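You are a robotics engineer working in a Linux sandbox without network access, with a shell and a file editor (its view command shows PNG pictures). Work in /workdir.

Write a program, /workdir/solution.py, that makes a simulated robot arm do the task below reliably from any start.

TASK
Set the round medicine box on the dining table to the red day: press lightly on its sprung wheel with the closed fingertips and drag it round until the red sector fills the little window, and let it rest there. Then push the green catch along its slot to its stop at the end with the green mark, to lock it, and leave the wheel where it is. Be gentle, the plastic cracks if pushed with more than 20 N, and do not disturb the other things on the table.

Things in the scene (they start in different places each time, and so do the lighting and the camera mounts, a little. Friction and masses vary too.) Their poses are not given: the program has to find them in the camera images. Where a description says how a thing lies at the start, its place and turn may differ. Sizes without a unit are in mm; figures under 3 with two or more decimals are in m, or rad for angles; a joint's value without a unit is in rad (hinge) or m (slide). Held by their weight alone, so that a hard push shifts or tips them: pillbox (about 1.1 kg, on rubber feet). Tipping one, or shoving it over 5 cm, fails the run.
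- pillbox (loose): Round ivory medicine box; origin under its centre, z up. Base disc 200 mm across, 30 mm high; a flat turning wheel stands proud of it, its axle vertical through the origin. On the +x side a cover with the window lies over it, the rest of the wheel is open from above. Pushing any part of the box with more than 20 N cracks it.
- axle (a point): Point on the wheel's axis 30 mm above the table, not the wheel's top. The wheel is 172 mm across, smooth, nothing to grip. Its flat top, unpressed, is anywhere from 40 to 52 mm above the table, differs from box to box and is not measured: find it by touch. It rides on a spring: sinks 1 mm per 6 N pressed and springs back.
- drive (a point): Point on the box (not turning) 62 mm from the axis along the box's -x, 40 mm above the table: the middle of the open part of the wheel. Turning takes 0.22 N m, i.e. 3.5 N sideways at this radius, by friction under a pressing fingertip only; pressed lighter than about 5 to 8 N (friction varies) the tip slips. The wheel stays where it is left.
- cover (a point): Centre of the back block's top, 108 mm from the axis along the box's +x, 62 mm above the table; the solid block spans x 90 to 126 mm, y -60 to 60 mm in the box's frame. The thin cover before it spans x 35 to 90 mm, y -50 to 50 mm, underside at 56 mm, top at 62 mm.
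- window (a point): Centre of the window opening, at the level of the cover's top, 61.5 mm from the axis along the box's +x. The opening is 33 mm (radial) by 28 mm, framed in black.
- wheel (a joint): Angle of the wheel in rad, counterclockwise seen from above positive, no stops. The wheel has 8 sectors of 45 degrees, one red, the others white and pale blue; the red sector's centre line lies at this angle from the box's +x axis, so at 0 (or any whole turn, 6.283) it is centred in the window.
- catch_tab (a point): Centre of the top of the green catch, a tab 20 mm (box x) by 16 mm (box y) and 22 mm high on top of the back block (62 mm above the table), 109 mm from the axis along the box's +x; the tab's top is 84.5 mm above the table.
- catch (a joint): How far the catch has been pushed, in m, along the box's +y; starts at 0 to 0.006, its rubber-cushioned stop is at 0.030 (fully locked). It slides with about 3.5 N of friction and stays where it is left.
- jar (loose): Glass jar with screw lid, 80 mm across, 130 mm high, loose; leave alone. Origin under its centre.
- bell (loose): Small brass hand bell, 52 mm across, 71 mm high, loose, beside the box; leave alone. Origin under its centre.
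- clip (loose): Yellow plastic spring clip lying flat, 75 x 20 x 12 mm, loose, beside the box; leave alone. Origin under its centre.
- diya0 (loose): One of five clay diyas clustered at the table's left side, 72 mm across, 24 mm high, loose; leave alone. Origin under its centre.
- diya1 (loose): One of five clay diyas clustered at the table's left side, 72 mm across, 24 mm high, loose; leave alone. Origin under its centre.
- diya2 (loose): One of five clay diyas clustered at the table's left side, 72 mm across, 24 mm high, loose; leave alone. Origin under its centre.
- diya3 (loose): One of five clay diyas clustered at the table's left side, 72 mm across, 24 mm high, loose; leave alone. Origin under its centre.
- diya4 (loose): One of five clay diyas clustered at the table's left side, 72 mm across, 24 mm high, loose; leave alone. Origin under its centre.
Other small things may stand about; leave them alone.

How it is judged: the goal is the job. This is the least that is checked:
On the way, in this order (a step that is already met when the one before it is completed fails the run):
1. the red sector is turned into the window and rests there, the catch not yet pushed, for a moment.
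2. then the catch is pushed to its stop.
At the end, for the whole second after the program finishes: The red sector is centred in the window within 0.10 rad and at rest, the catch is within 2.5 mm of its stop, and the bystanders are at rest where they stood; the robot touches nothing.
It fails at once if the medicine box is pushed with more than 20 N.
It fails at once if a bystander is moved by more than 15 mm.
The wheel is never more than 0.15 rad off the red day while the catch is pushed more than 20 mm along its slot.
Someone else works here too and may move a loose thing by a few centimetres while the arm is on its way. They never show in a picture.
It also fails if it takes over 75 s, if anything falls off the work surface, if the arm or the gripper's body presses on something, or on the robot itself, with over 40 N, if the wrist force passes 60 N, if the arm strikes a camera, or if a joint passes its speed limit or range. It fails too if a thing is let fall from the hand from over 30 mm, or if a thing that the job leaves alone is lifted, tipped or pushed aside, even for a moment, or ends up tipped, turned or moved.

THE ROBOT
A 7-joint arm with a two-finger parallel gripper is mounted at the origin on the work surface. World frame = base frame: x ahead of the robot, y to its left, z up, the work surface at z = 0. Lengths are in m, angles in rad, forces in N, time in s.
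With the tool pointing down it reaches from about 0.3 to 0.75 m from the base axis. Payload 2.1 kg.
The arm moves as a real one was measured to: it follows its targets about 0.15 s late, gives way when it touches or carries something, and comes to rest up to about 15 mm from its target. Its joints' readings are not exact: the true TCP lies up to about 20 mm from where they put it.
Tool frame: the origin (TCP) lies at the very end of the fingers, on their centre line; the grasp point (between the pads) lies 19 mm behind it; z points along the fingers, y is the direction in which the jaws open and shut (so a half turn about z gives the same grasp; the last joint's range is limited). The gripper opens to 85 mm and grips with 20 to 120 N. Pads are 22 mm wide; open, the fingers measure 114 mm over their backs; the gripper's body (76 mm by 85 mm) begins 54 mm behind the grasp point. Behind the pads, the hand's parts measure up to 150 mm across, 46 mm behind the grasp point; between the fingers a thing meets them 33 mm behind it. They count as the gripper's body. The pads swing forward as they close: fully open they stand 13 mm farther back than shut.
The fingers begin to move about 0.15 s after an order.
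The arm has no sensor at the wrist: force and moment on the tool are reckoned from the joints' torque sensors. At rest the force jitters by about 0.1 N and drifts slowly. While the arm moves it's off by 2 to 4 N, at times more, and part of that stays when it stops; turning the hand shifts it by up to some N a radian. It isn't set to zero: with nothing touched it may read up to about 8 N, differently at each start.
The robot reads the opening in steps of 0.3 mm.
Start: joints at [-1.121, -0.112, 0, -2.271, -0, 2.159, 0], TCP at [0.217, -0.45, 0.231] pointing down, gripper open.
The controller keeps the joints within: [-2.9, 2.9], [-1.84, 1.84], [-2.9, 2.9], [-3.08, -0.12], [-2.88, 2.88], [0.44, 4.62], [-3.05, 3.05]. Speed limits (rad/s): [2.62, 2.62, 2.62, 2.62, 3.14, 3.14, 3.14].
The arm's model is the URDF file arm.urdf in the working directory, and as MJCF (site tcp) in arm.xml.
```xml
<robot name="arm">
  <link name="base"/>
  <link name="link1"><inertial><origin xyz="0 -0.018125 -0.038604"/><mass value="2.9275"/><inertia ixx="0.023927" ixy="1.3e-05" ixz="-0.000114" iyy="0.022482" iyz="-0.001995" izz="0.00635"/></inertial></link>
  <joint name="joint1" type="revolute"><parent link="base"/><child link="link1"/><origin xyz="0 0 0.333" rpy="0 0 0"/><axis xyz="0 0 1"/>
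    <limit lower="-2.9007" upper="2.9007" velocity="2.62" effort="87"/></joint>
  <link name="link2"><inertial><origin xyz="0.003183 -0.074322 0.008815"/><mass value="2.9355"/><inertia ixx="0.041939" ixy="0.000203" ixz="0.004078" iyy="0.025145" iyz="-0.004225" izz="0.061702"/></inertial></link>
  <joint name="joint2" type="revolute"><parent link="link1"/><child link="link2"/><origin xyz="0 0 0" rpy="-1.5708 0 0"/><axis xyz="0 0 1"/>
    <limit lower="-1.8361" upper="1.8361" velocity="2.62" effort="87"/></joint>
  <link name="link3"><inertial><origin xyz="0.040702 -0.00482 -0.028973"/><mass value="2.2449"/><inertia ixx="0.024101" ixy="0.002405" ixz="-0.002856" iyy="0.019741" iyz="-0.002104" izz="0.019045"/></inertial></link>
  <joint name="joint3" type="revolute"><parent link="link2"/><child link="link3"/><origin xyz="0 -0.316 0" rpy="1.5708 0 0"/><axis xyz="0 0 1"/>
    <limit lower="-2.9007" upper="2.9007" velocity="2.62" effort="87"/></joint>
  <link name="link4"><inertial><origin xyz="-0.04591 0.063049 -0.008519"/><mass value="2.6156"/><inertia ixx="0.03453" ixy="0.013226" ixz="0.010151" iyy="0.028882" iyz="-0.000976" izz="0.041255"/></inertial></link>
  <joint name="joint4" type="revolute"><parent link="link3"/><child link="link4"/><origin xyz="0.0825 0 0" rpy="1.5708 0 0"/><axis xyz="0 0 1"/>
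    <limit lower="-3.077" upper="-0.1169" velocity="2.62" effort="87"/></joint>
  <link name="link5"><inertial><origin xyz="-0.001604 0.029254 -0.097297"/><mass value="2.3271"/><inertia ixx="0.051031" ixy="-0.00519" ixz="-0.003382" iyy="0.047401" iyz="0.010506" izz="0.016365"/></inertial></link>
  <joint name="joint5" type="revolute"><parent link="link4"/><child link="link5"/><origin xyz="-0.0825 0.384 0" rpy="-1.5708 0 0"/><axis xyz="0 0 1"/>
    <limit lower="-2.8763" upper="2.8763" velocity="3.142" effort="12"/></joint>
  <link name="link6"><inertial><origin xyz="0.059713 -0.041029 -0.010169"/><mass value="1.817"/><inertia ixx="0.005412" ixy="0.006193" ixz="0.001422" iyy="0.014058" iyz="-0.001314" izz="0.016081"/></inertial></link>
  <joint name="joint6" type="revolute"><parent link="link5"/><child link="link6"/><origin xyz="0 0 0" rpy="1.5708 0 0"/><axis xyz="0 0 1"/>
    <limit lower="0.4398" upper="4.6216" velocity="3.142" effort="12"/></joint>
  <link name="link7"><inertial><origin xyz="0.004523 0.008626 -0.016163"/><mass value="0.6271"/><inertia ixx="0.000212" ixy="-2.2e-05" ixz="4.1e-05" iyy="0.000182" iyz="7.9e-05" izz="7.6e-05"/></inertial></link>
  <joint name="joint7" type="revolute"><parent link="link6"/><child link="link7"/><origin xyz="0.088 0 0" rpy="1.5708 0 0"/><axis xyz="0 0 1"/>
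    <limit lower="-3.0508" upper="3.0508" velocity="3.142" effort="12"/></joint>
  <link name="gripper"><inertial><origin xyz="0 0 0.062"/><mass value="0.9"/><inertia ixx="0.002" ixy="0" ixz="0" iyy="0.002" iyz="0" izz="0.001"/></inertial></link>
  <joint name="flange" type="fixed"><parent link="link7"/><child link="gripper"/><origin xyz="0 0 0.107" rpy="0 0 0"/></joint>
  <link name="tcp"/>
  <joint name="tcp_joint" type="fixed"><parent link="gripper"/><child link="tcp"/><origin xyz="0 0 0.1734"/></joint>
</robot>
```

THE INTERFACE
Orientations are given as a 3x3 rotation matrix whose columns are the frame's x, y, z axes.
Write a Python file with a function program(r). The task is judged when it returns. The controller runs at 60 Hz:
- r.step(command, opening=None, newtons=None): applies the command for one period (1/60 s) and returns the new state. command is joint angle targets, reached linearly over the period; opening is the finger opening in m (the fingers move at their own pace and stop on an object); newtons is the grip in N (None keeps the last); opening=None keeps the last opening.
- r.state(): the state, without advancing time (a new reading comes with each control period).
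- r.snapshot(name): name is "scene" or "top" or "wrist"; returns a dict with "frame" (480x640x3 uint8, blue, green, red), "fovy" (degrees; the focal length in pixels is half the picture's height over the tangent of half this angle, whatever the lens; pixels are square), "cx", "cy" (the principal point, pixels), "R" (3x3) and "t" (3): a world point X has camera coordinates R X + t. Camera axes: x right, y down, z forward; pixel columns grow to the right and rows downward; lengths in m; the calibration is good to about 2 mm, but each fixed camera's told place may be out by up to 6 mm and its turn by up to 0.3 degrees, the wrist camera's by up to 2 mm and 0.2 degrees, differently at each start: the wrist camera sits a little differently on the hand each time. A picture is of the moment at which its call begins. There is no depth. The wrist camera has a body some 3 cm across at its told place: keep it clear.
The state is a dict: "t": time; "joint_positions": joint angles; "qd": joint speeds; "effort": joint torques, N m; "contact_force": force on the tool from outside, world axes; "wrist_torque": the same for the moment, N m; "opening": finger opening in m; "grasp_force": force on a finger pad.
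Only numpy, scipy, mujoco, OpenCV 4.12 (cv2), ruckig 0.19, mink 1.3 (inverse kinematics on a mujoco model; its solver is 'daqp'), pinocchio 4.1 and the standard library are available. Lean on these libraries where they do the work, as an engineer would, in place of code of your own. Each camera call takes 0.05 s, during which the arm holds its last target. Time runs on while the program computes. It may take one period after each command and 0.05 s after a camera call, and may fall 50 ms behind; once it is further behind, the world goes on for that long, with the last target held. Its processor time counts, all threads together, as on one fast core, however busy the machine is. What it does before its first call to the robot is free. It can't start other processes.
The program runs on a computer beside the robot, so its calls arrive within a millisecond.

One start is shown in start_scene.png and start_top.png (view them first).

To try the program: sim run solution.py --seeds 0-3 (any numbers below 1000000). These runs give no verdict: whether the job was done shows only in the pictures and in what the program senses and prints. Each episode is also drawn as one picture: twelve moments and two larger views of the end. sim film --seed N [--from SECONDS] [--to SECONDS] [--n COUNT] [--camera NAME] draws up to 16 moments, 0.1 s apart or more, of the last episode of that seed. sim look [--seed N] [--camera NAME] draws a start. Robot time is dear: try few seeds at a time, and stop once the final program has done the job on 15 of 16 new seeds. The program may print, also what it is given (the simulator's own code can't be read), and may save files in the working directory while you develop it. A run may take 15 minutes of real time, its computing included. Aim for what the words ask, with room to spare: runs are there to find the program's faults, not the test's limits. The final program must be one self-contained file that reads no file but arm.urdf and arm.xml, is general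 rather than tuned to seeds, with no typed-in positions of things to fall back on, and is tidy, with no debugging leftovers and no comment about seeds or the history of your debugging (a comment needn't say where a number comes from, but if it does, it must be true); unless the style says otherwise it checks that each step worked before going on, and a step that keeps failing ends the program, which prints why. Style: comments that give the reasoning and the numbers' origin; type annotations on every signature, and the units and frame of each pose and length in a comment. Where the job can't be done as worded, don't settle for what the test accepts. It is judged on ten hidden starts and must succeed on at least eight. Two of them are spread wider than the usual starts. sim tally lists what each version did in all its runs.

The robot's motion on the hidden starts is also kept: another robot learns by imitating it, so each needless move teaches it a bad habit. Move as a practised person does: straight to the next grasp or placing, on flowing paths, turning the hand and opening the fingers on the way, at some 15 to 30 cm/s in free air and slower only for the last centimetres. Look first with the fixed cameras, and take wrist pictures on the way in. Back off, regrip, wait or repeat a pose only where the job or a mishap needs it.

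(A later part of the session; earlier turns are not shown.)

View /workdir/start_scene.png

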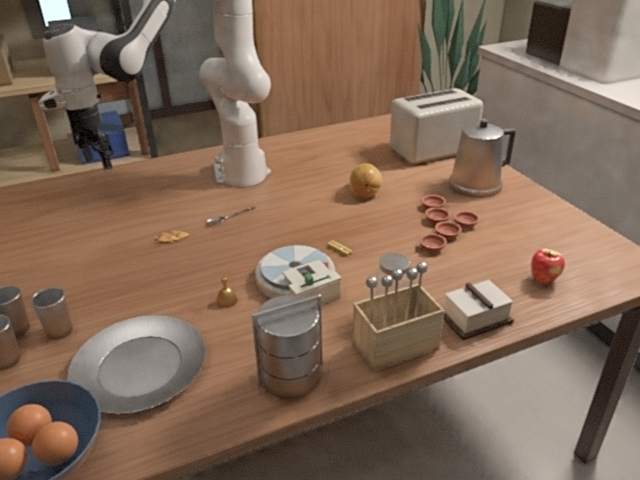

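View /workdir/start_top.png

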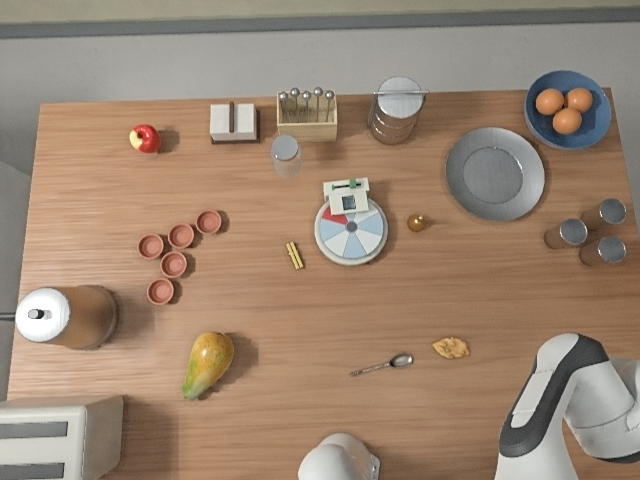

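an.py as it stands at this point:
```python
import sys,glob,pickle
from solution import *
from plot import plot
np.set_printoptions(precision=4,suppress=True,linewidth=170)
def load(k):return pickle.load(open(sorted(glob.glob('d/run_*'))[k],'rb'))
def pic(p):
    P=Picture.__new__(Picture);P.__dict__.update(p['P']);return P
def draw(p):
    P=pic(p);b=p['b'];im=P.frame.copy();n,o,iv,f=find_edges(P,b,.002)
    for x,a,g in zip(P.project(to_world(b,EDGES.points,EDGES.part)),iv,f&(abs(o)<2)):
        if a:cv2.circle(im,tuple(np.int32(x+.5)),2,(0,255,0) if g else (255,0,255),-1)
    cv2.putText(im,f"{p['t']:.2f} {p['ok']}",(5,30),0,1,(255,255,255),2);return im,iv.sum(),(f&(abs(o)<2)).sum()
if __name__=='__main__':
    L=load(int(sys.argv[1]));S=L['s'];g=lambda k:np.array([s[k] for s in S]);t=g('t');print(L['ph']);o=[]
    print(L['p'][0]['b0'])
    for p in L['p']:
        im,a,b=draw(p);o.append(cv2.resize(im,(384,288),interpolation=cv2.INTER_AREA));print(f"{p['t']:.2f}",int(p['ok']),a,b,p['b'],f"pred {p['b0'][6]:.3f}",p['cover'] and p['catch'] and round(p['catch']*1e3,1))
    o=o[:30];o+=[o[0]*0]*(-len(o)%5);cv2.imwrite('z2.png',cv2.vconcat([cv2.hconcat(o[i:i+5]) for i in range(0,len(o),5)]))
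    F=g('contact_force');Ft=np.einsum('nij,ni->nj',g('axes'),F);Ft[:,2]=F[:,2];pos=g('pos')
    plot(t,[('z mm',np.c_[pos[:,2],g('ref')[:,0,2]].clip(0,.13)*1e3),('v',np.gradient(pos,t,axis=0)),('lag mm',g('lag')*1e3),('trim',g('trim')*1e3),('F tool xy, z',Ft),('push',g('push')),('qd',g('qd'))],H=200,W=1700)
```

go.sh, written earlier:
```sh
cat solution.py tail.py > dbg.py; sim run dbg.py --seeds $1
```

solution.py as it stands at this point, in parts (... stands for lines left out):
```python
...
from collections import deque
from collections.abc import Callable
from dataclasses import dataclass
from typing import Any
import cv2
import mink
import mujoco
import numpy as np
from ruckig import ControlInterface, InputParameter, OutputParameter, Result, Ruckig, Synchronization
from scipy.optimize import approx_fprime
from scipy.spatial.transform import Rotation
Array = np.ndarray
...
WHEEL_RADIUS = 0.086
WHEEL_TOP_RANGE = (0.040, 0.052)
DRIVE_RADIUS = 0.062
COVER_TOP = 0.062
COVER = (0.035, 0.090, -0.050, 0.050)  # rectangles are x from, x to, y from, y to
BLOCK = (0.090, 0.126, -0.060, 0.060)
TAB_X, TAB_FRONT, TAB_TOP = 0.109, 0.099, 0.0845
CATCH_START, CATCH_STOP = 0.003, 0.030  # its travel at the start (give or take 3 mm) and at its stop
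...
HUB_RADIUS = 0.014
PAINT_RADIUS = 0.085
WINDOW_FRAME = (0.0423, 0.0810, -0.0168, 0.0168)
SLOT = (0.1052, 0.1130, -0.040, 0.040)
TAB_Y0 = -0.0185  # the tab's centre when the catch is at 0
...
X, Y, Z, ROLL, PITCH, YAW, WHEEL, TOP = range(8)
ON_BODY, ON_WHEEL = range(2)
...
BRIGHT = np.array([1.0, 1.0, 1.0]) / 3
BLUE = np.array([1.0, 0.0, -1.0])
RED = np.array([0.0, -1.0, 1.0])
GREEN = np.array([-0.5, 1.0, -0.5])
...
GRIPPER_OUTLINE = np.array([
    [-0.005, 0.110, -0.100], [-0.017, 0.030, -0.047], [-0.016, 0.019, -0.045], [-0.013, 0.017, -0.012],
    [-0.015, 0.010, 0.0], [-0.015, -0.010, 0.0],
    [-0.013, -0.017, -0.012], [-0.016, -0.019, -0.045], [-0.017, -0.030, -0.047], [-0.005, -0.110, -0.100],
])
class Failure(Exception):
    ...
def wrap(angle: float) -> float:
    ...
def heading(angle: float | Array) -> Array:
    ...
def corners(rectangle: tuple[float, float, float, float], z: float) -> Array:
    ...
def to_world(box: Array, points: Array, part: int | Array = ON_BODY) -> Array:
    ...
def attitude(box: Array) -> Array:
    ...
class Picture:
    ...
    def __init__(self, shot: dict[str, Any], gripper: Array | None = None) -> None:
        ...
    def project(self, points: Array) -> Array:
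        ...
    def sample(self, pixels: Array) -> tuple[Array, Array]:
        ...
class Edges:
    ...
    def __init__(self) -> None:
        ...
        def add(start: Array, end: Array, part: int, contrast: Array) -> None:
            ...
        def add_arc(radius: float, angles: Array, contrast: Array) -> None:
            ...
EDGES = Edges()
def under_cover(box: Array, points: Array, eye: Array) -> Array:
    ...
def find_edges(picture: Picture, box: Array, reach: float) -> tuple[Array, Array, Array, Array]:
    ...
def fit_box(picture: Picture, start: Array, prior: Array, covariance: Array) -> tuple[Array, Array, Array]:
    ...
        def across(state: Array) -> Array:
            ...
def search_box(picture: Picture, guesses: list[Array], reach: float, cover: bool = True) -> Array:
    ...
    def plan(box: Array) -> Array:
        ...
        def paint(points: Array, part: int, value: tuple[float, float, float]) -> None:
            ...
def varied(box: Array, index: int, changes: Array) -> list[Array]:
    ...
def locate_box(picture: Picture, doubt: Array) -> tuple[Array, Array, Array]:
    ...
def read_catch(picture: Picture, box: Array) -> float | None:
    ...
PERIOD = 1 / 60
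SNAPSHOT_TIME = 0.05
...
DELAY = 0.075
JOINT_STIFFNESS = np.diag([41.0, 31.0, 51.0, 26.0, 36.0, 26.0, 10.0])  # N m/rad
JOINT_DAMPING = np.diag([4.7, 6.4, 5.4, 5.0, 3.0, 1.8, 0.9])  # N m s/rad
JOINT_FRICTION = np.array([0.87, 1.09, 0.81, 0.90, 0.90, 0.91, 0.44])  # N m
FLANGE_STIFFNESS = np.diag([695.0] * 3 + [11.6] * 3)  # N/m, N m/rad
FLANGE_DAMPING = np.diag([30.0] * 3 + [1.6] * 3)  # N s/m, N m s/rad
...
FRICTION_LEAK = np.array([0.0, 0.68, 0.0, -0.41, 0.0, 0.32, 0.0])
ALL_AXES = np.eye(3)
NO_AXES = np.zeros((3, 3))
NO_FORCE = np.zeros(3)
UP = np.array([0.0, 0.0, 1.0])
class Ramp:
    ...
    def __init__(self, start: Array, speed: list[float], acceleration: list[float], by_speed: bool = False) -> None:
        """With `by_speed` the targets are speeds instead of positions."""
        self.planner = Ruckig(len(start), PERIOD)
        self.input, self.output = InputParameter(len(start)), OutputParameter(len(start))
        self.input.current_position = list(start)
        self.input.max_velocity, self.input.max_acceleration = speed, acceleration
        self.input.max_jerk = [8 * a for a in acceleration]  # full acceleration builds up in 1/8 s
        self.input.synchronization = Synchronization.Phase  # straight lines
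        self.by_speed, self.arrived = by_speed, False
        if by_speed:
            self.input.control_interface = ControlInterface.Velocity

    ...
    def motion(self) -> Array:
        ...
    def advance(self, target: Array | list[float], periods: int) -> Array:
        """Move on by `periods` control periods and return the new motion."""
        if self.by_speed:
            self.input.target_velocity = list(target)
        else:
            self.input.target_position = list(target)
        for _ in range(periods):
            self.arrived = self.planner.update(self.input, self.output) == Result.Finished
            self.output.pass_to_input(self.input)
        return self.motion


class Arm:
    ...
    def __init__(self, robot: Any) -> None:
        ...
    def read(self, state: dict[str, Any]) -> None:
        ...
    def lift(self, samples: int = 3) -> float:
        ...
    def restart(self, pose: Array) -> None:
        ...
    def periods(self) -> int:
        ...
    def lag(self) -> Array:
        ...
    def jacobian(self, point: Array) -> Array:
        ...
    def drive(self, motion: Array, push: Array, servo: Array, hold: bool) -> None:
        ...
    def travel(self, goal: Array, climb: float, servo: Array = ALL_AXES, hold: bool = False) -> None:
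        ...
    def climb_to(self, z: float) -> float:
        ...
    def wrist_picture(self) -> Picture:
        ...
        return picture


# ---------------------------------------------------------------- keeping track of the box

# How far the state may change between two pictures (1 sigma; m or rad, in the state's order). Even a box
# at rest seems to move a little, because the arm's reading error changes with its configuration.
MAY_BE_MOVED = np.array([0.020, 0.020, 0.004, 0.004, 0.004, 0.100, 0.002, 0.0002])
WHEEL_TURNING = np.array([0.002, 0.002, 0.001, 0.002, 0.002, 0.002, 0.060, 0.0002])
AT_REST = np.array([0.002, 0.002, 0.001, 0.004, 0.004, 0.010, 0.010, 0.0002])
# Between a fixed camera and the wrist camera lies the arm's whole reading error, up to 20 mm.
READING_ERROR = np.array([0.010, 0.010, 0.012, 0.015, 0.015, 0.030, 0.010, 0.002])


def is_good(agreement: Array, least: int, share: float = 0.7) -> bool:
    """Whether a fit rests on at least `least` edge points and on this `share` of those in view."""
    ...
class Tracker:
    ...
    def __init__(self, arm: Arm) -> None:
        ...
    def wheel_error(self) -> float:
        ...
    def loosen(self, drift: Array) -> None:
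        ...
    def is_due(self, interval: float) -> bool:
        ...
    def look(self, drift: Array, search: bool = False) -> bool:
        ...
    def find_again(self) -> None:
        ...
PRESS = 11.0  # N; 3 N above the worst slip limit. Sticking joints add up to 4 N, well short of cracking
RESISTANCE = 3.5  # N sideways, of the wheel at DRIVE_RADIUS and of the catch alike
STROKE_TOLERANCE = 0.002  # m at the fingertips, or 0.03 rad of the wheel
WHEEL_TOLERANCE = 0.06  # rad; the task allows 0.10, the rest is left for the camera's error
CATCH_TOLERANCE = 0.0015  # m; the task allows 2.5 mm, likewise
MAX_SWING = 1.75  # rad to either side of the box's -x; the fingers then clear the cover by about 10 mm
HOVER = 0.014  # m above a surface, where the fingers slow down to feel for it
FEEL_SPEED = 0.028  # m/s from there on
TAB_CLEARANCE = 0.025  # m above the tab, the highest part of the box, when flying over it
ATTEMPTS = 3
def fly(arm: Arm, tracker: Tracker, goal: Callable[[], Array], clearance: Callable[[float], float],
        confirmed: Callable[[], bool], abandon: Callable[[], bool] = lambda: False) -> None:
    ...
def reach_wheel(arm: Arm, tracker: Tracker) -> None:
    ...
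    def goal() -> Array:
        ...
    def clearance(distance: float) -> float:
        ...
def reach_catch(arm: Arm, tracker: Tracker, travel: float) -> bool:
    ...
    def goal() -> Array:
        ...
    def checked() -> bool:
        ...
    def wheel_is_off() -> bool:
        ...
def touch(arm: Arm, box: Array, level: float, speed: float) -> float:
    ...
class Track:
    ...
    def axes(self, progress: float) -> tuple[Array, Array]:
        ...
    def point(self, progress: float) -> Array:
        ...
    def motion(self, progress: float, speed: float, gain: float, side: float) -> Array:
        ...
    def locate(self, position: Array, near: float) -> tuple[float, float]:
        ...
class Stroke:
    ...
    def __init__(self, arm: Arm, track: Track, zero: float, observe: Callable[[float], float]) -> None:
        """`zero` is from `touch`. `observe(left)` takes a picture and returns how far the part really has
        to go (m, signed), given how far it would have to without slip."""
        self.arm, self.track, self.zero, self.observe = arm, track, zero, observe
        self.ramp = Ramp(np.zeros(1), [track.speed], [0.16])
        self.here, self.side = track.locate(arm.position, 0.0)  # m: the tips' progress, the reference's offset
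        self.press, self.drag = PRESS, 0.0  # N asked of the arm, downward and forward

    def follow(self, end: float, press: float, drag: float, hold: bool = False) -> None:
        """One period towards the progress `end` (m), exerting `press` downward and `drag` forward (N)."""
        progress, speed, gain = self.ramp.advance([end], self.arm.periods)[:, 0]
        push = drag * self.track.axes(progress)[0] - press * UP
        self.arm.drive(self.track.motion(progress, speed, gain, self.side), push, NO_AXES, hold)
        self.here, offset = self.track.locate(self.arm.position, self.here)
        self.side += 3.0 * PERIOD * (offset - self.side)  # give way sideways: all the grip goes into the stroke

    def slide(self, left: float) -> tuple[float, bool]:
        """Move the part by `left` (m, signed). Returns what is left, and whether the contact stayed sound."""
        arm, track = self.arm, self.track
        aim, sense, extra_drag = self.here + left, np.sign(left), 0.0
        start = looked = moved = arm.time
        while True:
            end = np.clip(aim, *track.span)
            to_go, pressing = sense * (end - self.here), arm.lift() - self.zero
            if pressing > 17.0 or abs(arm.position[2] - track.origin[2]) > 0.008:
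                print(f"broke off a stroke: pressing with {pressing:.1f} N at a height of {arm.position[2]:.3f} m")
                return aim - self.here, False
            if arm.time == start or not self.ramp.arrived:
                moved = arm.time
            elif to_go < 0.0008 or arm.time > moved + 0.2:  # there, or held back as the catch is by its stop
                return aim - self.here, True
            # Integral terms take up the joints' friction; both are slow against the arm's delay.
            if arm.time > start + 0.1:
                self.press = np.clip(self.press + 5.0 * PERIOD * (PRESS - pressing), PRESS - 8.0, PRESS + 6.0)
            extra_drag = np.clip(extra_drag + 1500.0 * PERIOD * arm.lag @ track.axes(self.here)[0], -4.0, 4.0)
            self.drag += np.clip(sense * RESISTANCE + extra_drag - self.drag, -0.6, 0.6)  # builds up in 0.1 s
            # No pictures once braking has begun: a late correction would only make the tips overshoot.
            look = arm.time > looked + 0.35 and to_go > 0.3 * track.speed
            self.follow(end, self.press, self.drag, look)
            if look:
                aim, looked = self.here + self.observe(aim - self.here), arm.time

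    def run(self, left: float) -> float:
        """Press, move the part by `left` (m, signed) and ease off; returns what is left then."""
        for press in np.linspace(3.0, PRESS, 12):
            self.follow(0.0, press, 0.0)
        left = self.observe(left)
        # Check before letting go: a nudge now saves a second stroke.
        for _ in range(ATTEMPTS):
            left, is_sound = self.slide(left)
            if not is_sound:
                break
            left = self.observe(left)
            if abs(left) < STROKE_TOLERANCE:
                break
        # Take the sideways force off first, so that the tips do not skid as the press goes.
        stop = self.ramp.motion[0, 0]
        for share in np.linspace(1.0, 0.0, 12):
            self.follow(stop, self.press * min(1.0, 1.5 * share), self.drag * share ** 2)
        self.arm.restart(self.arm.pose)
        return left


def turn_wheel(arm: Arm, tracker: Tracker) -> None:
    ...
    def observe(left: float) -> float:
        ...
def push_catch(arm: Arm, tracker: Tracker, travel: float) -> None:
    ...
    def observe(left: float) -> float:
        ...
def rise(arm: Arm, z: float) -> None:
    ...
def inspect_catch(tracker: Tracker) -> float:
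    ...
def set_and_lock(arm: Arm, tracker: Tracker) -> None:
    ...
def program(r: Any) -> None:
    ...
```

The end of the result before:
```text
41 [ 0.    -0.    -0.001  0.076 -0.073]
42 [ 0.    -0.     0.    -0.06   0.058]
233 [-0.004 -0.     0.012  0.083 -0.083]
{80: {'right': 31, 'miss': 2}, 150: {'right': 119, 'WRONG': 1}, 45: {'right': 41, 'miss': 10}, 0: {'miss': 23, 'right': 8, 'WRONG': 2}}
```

```bash
cd /workdir; cat > injA.py <<'E'
_l2=Tracker.look;_done=[]
def _inj(self,drift,search=False):
    if not _done and self.arm.pose[2]<ZT: self.box[[X,Y,YAW]]+=SH;_done.append(1);print('injected',self.arm.time)
    return _l2(self,drift,search)
Tracker.look=_inj
_pc=push_catch;_n=[]
def push_catch(arm,tr,travel):
    global CATCH_STOP
    if not _n and ZT<.15:CATCH_STOP=.022
    _n.append(1);_pc(arm,tr,travel);CATCH_STOP=.03
E
(cat solution.py tail.py injA.py; echo "ZT=.13;SH=[.03,-.03,.2]") > dbgA.py; (cat solution.py tail.py injA.py; echo "ZT=.3;SH=[-.09,.07,.9]") > dbgB.py
sim run dbgA.py --seeds 8; sim run dbgB.py --seeds 9; python summ.py 2; python an.py -2 >/dev/null
```

View /workdir/z.png

```text
seed 8: ran (16.11 s, 0.16 s of it while the program computed)
  peaks (forces smoothed over 0.04 s; joint_speed as a share of its limit): {'wrist_N': 13.33, 'joint_speed': 0.49}
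  printed:
    injected 3.8917
    the catch stopped at 22.8 mm
    locked: wheel +0.002 rad from the red day, catch at 29.9 mm
    d/run_1799226923.62.pk [('reach_wheel', 0.16), ('touch', 4.33), ('carry', 4.92), ('reach_catch', 7.11), ('touch', 8.64), ('carry', 9.46), ('rise', 10.84), ('reach_catch', 11.61), ('touch', 12.14), ('carry', 12.94), ('rise', 13.99)]
seed 8 drawn, picture: /workdir/pics/film_15_8.png
1 run
seed 9: ran (17.32 s, 0.36 s of it while the program computed)
  peaks (forces smoothed over 0.04 s; joint_speed as a share of its limit): {'wrist_N': 14.29, 'joint_speed': 0.59}
  printed:
    injected 1.8833
    lost sight of the box; looking for it from above
    locked: wheel -0.030 rad from the red day, catch at 30.0 mm
    d/run_1799226972.86.pk [('reach_wheel', 0.15), ('touch', 7.01), ('carry', 7.59), ('reach_catch', 11.32), ('touch', 12.91), ('carry', 13.64), ('rise', 15.19)]
seed 9 drawn, picture: /workdir/pics/film_16_9.png
1 run
-2 923.62.pk top [ 0.5692  0.172   0.1771 -1.3377] fails [] T 14.7
   jumps [(2.6, 13.0, -9.0, -1.0, 1.0), (3.9, -31.0, 31.0, -1.0, -201.0)]
    whl dz 0.3 xy [-48.  38.] bump 6.9 N 8.7..12.8 ('corr', [0.001, -0.026, -0.001, 0.009])
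    tab dz 0.1 xy [109. -16.] bump 5.1 N 8.7..11.6 ('catch', [3.3, 9.0, 22.7, 22.8], 'slip', [-1.1, -0.8, -0.9, -0.3], 'boxmove', array([ 0.1, -0.1, 11. , -0.8]))
    tab dz 0.2 xy [109.   5.] bump 3.3 N 9.4..11.1 ('catch', [22.7, 29.9, 29.9], 'slip', [-0.2, 0.1, 1.1], 'boxmove', array([ 0.7, -0.2,  1.3, -0.4]))
    q7 -0.66 0.87 q4max -1.49 vmax 0.26
-1 972.86.pk top [ 0.5011  0.0579  0.9601 -2.0848] fails [1.9, 2.2, 2.5, 2.9, 3.2, 3.5] T 15.9
   jumps []
    whl dz -0.1 xy [-31.  53.] bump 6.9 N 9.6..12.4 ('corr', [-0.002, -0.016, 0.004, 0.001, 0.023, 0.03, 0.029, -0.01])
    tab dz -0.0 xy [110. -16.] bump 3.9 N 10.0..12.9 ('catch', [5.1, 11.6, 30.0, 30.0], 'slip', [-3.2, -3.3, -3.0, -1.9], 'boxmove', array([ 0.6, -0.1,  3.4,  0.4]))
    q7 -1.27 1.04 q4max -1.54 vmax 0.27
```

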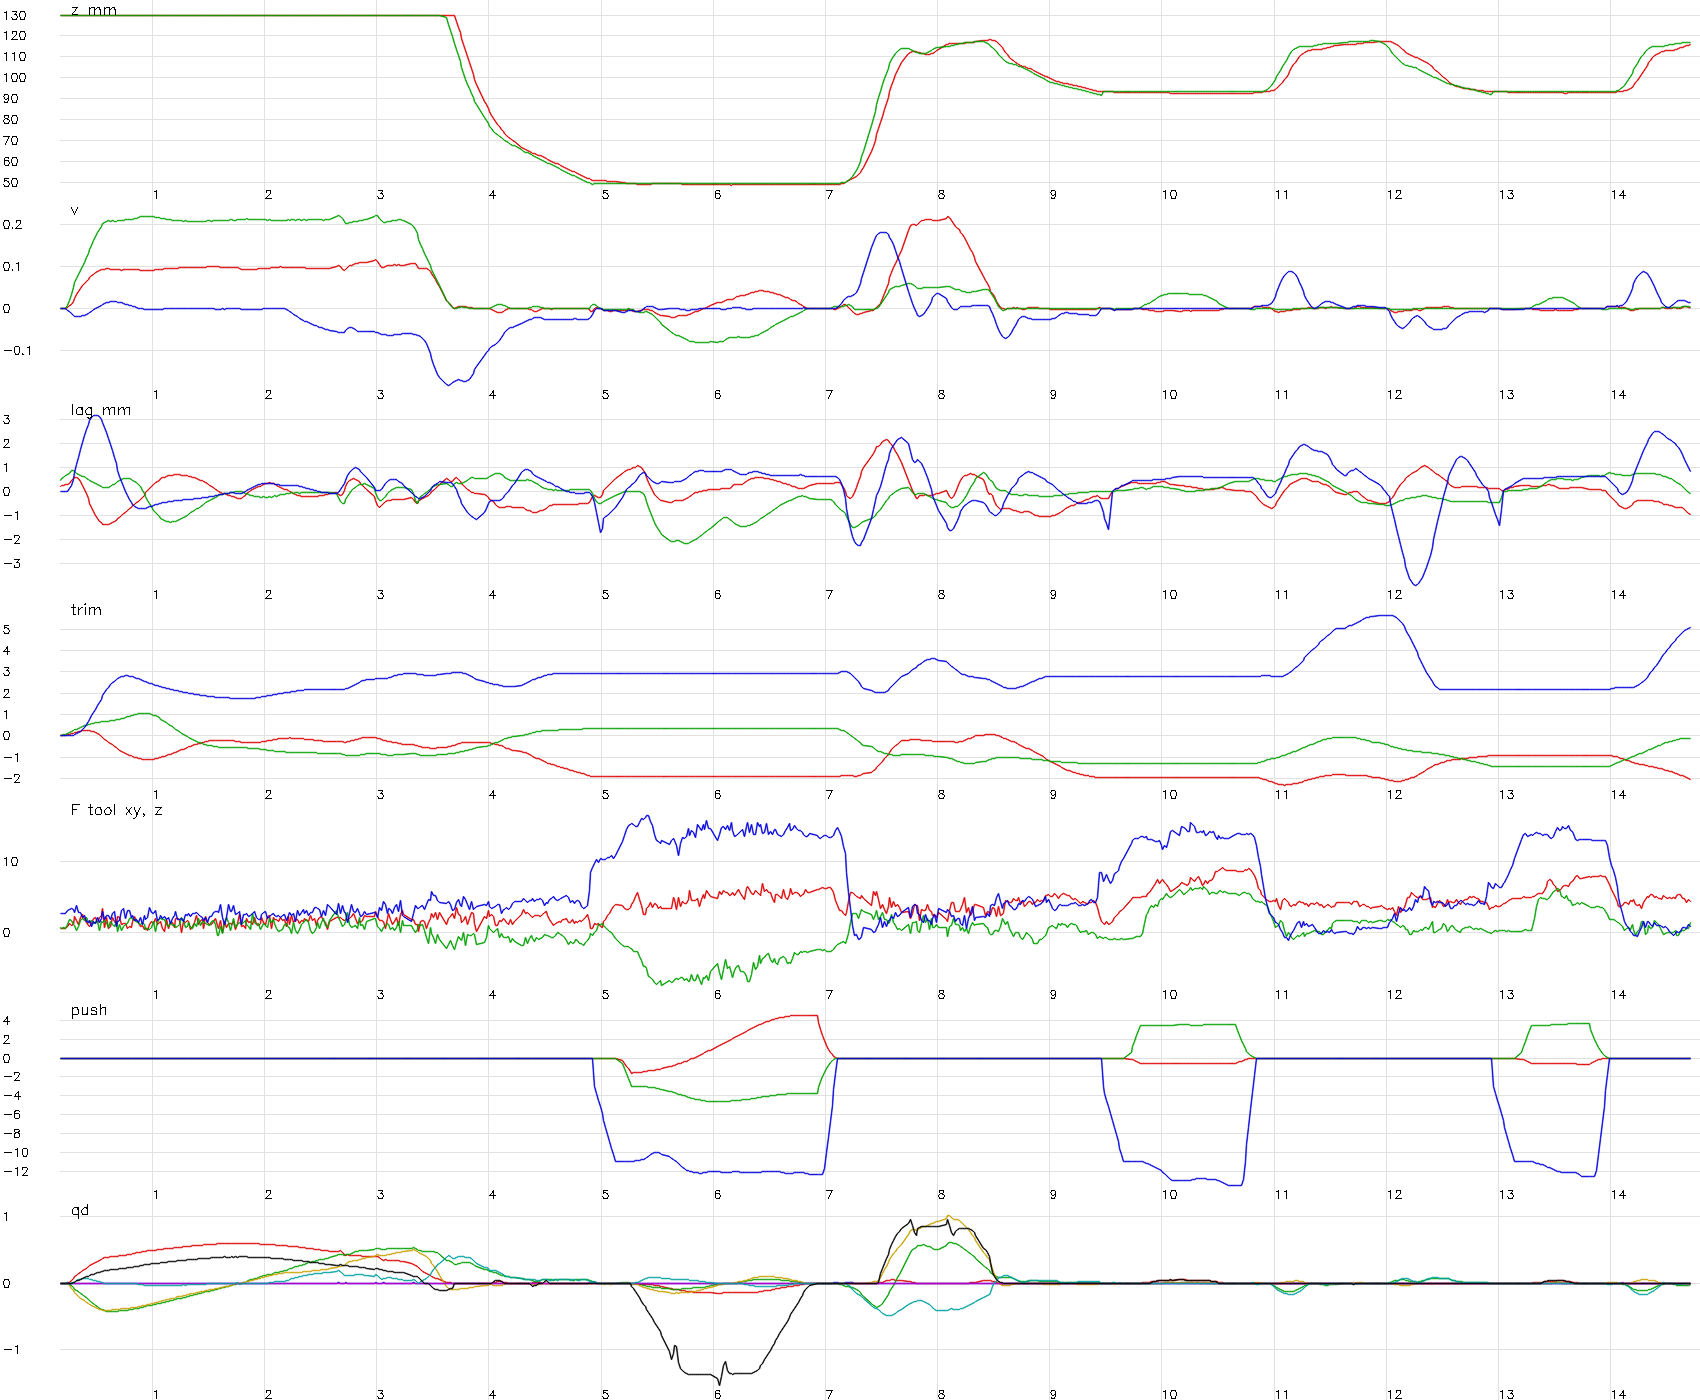

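```bash
cd /workdir; python an.py -2 | tail -n 14; python an.py -1 | tail -n 22
```

View /workdir/z.png

```text
5.97 1 29 28 [ 0.5822  0.1702 -0.0002 -0.0043 -0.0307  0.1819 -0.8151  0.0511] pred -0.815 False
6.86 1 29 28 [ 0.5823  0.1708 -0.0011 -0.0025 -0.0297  0.1821  0.0014  0.0511] pred -0.007 False
7.34 1 30 30 [ 0.5826  0.171  -0.0005 -0.0023 -0.0305  0.184   0.0019  0.0511] pred 0.001 False
7.67 1 87 85 [ 0.585   0.1685  0.0027 -0.0017 -0.0434  0.1669 -0.0015  0.0511] pred 0.002 False
8.01 1 248 226 [ 0.5857  0.1679  0.0036  0.0012 -0.0536  0.1728 -0.003   0.0495] pred -0.001 False
8.34 1 287 270 [ 0.5853  0.1671  0.0034 -0.0078 -0.0497  0.1679  0.0021  0.0479] pred -0.003 None
9.66 1 247 246 [ 0.5839  0.1667  0.0031 -0.0146 -0.0489  0.1706  0.0027  0.0461] pred 0.002 3.3
10.09 1 246 244 [ 0.5832  0.1671  0.0037 -0.0147 -0.0425  0.1713  0.0024  0.0452] pred 0.003 9.0
10.59 1 243 242 [ 0.583   0.1672  0.0042 -0.0133 -0.0405  0.1711  0.0027  0.0448] pred 0.002 22.7
11.56 1 268 268 [ 0.584   0.1666  0.005  -0.0133 -0.0379  0.1699  0.0024  0.0446] pred 0.003 22.8
11.88 1 266 266 [ 0.584   0.1666  0.0051 -0.0128 -0.0368  0.1698  0.0024  0.0446] pred 0.002 22.9
13.14 1 244 241 [ 0.5833  0.167   0.0047 -0.013  -0.0377  0.171   0.0019  0.0444] pred 0.002 22.7
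13.74 1 237 233 [ 0.5829  0.1674  0.0047 -0.0103 -0.0376  0.1712  0.0019  0.0443] pred 0.002 29.9
14.71 1 265 264 [ 0.584   0.1668  0.0053 -0.0107 -0.0365  0.1706  0.0015  0.0443] pred 0.002 29.9
5.61 1 313 312 [ 0.5979 -0.024   0.0105 -0.0098 -0.0318  0.0505 -2.0878  0.0516] pred -2.091 None
5.94 1 156 156 [ 0.5976 -0.0233  0.0101 -0.0031 -0.0225  0.0517 -2.0873  0.0515] pred -2.088 False
6.28 1 63 63 [ 0.5974 -0.023   0.0079 -0.0059 -0.0195  0.0572 -2.0872  0.0515] pred -2.087 False
6.61 1 47 47 [ 0.597  -0.0223  0.0074 -0.0102 -0.0157  0.0613 -2.0871  0.0515] pred -2.087 False
6.94 1 38 38 [ 0.5964 -0.0221  0.0073 -0.0158 -0.0118  0.0585 -2.0871  0.0515] pred -2.087 False
7.79 1 27 27 [ 0.5958 -0.0221  0.0067 -0.019  -0.0103  0.0573 -2.0891  0.0514] pred -2.087 False
8.22 1 28 26 [ 0.5954 -0.0221  0.007  -0.0217 -0.0093  0.0566 -2.0062  0.0514] pred -1.990 False
8.66 1 28 28 [ 0.5951 -0.0221  0.0065 -0.0254 -0.0102  0.0562 -1.5171  0.0514] pred -1.521 False
9.09 1 28 27 [ 0.5947 -0.0226  0.0055 -0.0267 -0.0126  0.0563 -0.992   0.0514] pred -0.993 False
9.53 1 26 25 [ 0.5937 -0.0235  0.0062 -0.0281 -0.014   0.0564 -0.4436  0.0514] pred -0.467 False
10.34 1 25 24 [ 0.5931 -0.0243  0.0061 -0.0276 -0.0144  0.0566  0.0375  0.0514] pred 0.008 False
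10.71 1 26 24 [ 0.593  -0.0244  0.006  -0.0275 -0.0147  0.0566  0.033   0.0514] pred 0.004 False
11.07 1 25 24 [ 0.5933 -0.0235  0.0039 -0.0276 -0.0167  0.0568 -0.0213  0.0513] pred -0.011 False
11.54 1 27 27 [ 0.5939 -0.0232  0.0035 -0.0271 -0.0171  0.0568 -0.0214  0.0513] pred -0.021 False
11.88 1 84 81 [ 0.5959 -0.0254  0.0081 -0.0173 -0.0279  0.0516 -0.0228  0.0513] pred -0.021 False
12.19 1 260 246 [ 0.5969 -0.0259  0.0049 -0.0241 -0.0255  0.0546 -0.0332  0.0533] pred -0.023 False
12.53 1 289 288 [ 0.5968 -0.0261  0.0051 -0.0273 -0.0304  0.0559 -0.0287  0.0517] pred -0.033 None
12.86 1 258 257 [ 0.5966 -0.0262  0.0048 -0.0287 -0.0337  0.0578 -0.0289  0.0511] pred -0.029 5.2
13.84 1 249 248 [ 0.596  -0.0257  0.0047 -0.0294 -0.0329  0.0584 -0.0288  0.0507] pred -0.029 5.1
14.28 1 249 248 [ 0.5958 -0.0252  0.0049 -0.0287 -0.0307  0.0589 -0.0289  0.0506] pred -0.029 11.6
14.94 1 247 246 [ 0.596  -0.025   0.0054 -0.0258 -0.0302  0.0594 -0.0301  0.0504] pred -0.029 30.0
15.91 1 264 264 [ 0.5966 -0.0259  0.006  -0.0246 -0.0295  0.0589 -0.0302  0.0503] pred -0.030 30.0
```

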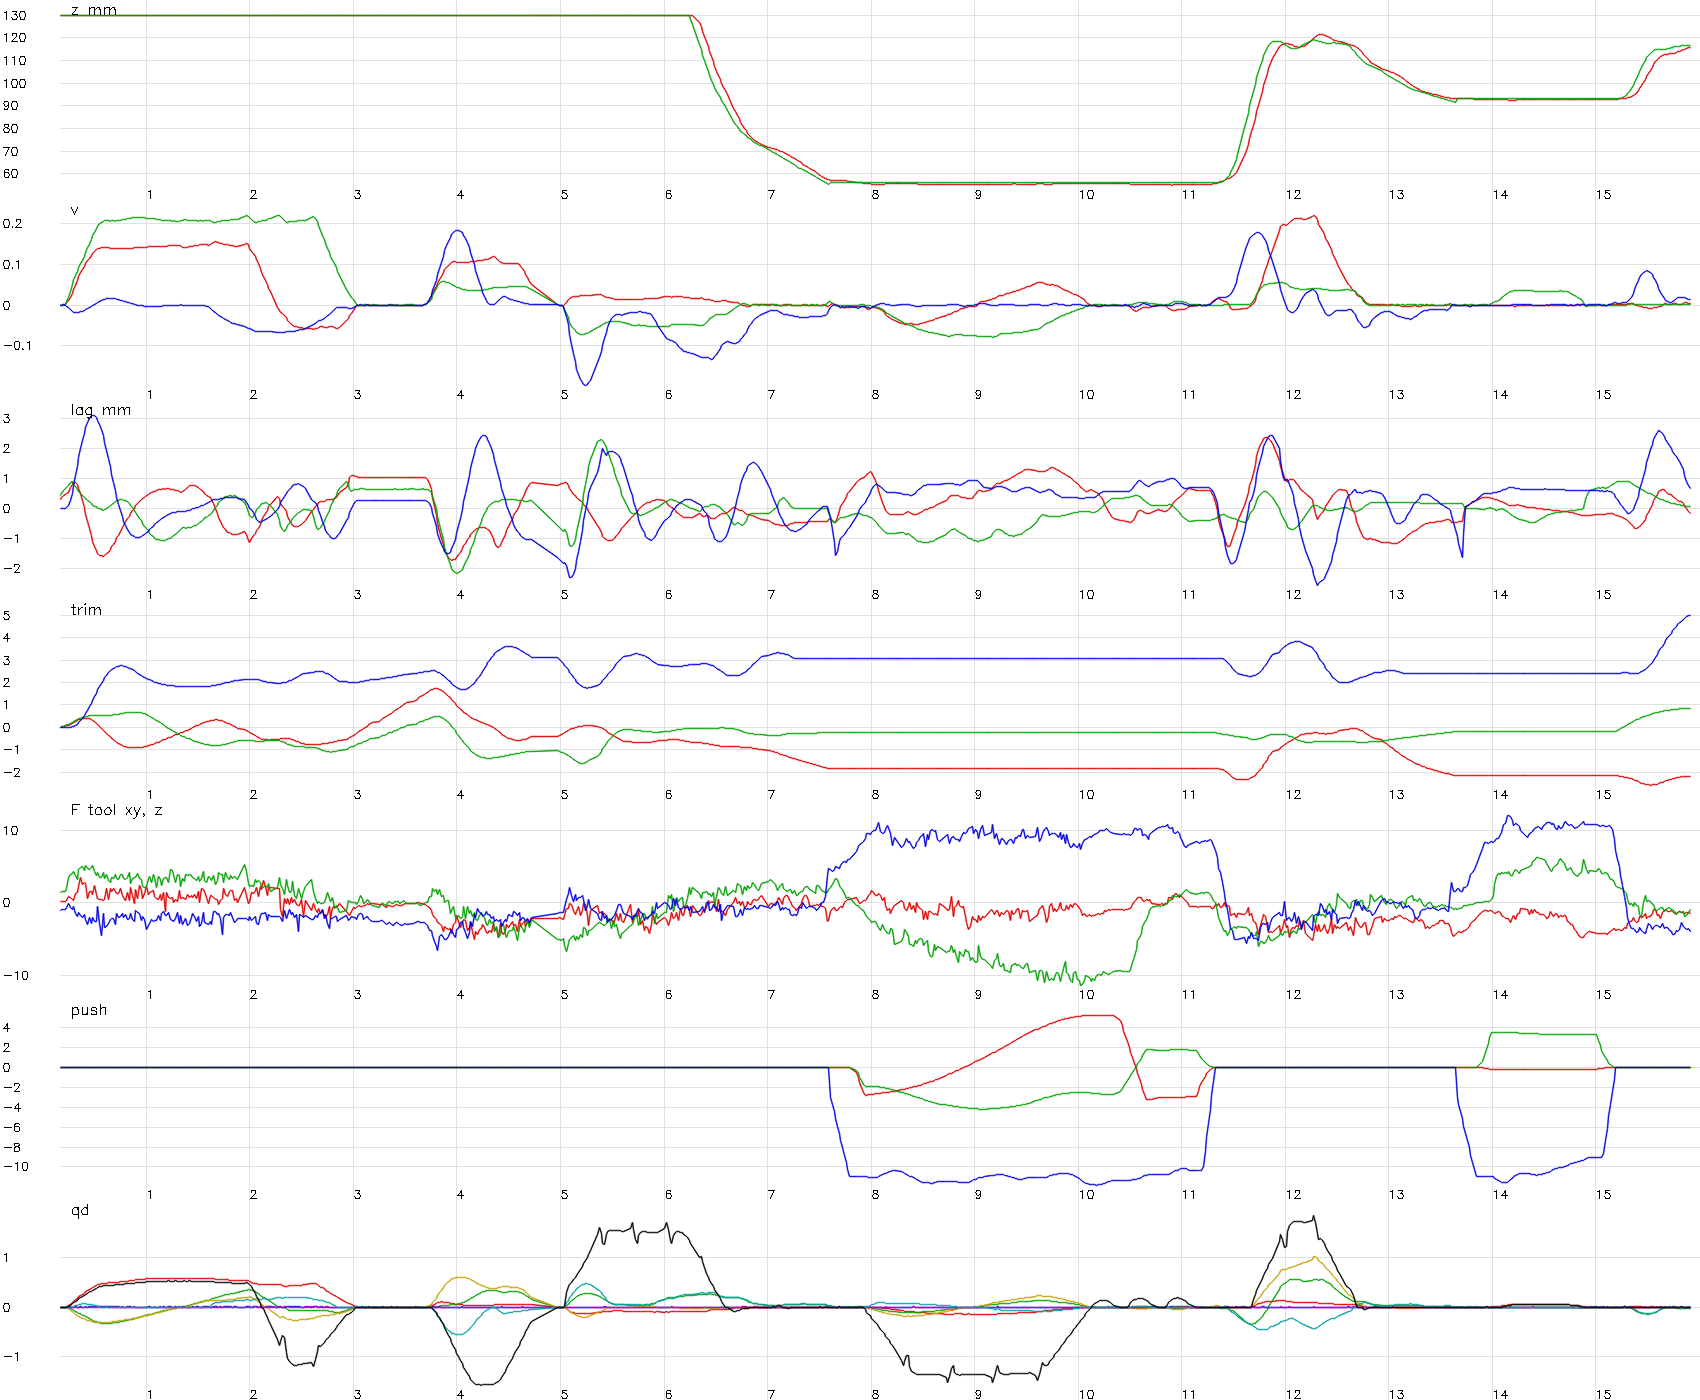

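```bash
cd /workdir; python - <<'E'
s=open('solution.py').read()
def rep(a,b):
    global s
    assert s.count(a)==1,a
    s=s.replace(a,b)
def between(a,b,new):
    global s
    i=s.index(a);j=s.index(b,i) if b else len(s);s=s[:i]+new+s[j:]
rep("Ramp(np.zeros(1), [track.speed], [0.16])","Ramp(np.zeros(1), [track.speed], [0.25], by_speed=True)")
rep('''def follow(self, end: float, press: float, drag: float, hold: bool = False) -> None:
        """One period towards the progress `end` (m), exerting `press` downward and `drag` forward (N)."""
        progress, speed, gain = self.ramp.advance([end], self.arm.periods)[:, 0]''','''def follow(self, pace: float, press: float, drag: float, hold: bool = False) -> None:
        """One period at about `pace` (m/s, signed), exerting `press` downward and `drag` forward (N)."""
        progress, speed, gain = self.ramp.advance([pace], self.arm.periods)[:, 0]''')
between("            if arm.time == start or not self.ramp.arrived","            # Integral terms",'''            # Ease in over the last 25 mm, so that late pictures can still shorten the stroke. From the final
            # 12 mm/s the reference needs 1 mm to stop.
            progress, speed, _ = self.ramp.motion[:, 0]
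            ahead = sense * (end - progress)
            pace = np.clip(4.0 * (ahead - 0.1 * abs(speed)), 0.012, track.speed) if ahead > 0.001 else 0.0
            if pace > 0 or abs(speed) > 0.002:
                moved = arm.time
            elif to_go < 0.001 or arm.time > moved + 0.2:  # there, or held back as the catch is by its stop
                return aim - self.here, True
''')
rep("""            # No pictures once braking has begun: a late correction would only make the tips overshoot.
            look = arm.time > looked + 0.35 and to_go > 0.3 * track.speed
            self.follow(end, self.press""","""            look = arm.time > looked + 0.3 and to_go > 0.005
            self.follow(sense * pace, self.press""")
rep("            if pressing > 17.0 or abs(arm.position[2] - track.origin[2]) > 0.008:\n                print(f\"broke off a stroke: pressing with {pressing:.1f} N at a height of {arm.position[2]:.3f} m\")",
"            # Guards: near cracking the box, sunk off the part's edge, or getting nowhere.\n            if pressing > 17.0 or abs(arm.position[2] - track.origin[2]) > 0.008 or arm.time > start + 6.0:\n                print(f\"broke off a stroke after {arm.time - start:.1f} s, pressing with {pressing:.1f} N\")")
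rep("        stop = self.ramp.motion[0, 0]\n","");rep("self.follow(stop,","self.follow(0.0,")
rep("self.by_speed, self.arrived = by_speed, False","self.by_speed = by_speed")
rep("self.arrived = self.planner.update(self.input, self.output) == Result.Finished","self.planner.update(self.input, self.output)")
rep(" Result,","")
rep("0.100, 0.002, 0.0002]","0.100, 0.002, 0.001]");rep("0.060, 0.0002]","0.060, 0.001]");rep("0.010, 0.010, 0.0002]","0.010, 0.010, 0.001]")
open('solution.py','w').write(s)
E
sh go.sh 9-12 | grep -v drawn; python summ.py 4; python an.py -1 >/dev/null
```

View /workdir/z.png

```text
seed 9: ran (13.3 s, 0.23 s of it while the program computed)
  peaks (forces smoothed over 0.04 s; joint_speed as a share of its limit): {'wrist_N': 14.27, 'joint_speed': 0.6}
  printed:
    locked: wheel -0.004 rad from the red day, catch at 30.2 mm
    d/run_1799227058.44.pk [('reach_wheel', 0.23), ('touch', 3.5), ('carry', 4.17), ('reach_catch', 7.13), ('touch', 8.67), ('carry', 9.48), ('rise', 11.18)]
seed 10: ran (13.97 s, 0.18 s of it while the program computed)
  peaks (forces smoothed over 0.04 s; joint_speed as a share of its limit): {'wrist_N': 14.64, 'joint_speed': 0.59}
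  printed:
    locked: wheel +0.014 rad from the red day, catch at 30.8 mm
    d/run_1799227052.43.pk [('reach_wheel', 0.16), ('touch', 3.02), ('carry', 3.69), ('reach_catch', 7.54), ('touch', 9.39), ('carry', 10.09), ('rise', 11.82)]
seed 11: ran (11.94 s, 0.09 s of it while the program computed)
  peaks (forces smoothed over 0.04 s; joint_speed as a share of its limit): {'wrist_N': 14.21, 'joint_speed': 0.48}
  printed:
    locked: wheel +0.006 rad from the red day, catch at 30.8 mm
    d/run_1799227057.38.pk [('reach_wheel', 0.14), ('touch', 2.94), ('carry', 3.44), ('reach_catch', 5.81), ('touch', 7.33), ('carry', 8.04), ('rise', 9.88)]
seed 12: ran (14.12 s, 0.17 s of it while the program computed)
  peaks (forces smoothed over 0.04 s; joint_speed as a share of its limit): {'wrist_N': 13.31, 'joint_speed': 0.63}
  printed:
    locked: wheel +0.000 rad from the red day, catch at 29.9 mm
    d/run_1799227052.82.pk [('reach_wheel', 0.17), ('touch', 3.7), ('carry', 4.4), ('reach_catch', 7.62), ('touch', 9.38), ('carry', 10.25), ('rise', 12.0)]
4 run
-4 052.43.pk top [ 0.5446 -0.1136 -0.3232  3.202 ] fails [] T 12.5
   jumps [(1.5, 8.0, -18.0, 1.0, -6.0)]
    whl dz -1.1 xy [-1. 62.] bump 5.9 N 8.9..12.3 ('corr', [0.002, -0.02, 0.009, 0.006, -0.002, -0.008, -0.013, 0.001, 0.005])
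    tab dz 1.1 xy [109. -15.] bump 6.9 N 8.6..12.1 ('catch', [4.8, 9.7, 22.8, 30.2, 30.8], 'slip', [-2.2, -2.0, -2.0, -2.0, -1.9], 'boxmove', array([ 0.8, -0.4, -0.3, -0. ]))
    q7 -1.59 1.74 q4max -1.68 vmax 0.31
-3 052.82.pk top [ 0.6062  0.1056 -0.1686  2.4086] fails [2.0, 2.3] T 12.7
   jumps [(2.6, 13.0, -15.0, 5.0, 4.0)]
    whl dz -1.8 xy [-22. -59.] bump 8.3 N 9.9..13.3 ('corr', [-0.001, 0.027, 0.012, 0.009, 0.003, -0.014, -0.014, -0.014])
    tab dz -1.0 xy [109. -15.] bump 4.6 N 10.3..12.2 ('catch', [3.9, 8.3, 22.4, 29.7, 29.9], 'slip', [-1.2, -1.0, -0.9, -0.7, 0.8], 'boxmove', array([ 0.9, -0.1, -1.9,  0.4]))
    q7 -0.97 1.65 q4max -1.38 vmax 0.28
-2 057.38.pk top [ 0.5355 -0.0764 -0.921   1.4205] fails [] T 10.6
   jumps [(1.4, 13.0, -13.0, 1.0, 48.0), (2.0, 4.0, 4.0, -2.0, -5.0)]
    whl dz 2.3 xy [-47. -41.] bump 7.5 N 9.3..13.4 ('corr', [0.012, 0.02, -0.009, -0.02, -0.012, -0.002])
    tab dz 0.8 xy [110. -15.] bump 5.7 N 10.2..11.7 ('catch', [0.9, 6.3, 20.1, 30.8, 30.8], 'slip', [1.9, 1.9, 2.0, 2.0, 2.9], 'boxmove', array([ 1.1, -0.6, -8.2, -3.7]))
    q7 -0.01 1.58 q4max -1.8 vmax 0.29
-1 058.44.pk top [ 0.5911 -0.0121  0.0601 -2.0848] fails [] T 11.9
   jumps [(2.0, 5.0, -16.0, 4.0, 0.0)]
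    whl dz -0.2 xy [-31.  54.] bump 4.8 N 9.7..12.9 ('corr', [0.001, -0.023, 0.006, 0.006, 0.009, 0.017, -0.0])
    tab dz -0.0 xy [109. -15.] bump 5.1 N 10.1..12.1 ('catch', [5.2, 10.0, 23.4, 30.0, 30.2], 'slip', [-2.9, -2.9, -2.8, -2.7, -2.3], 'boxmove', array([ 0.8, -0.1,  0.4,  0.4]))
    q7 -1.24 1.03 q4max -1.54 vmax 0.29
```

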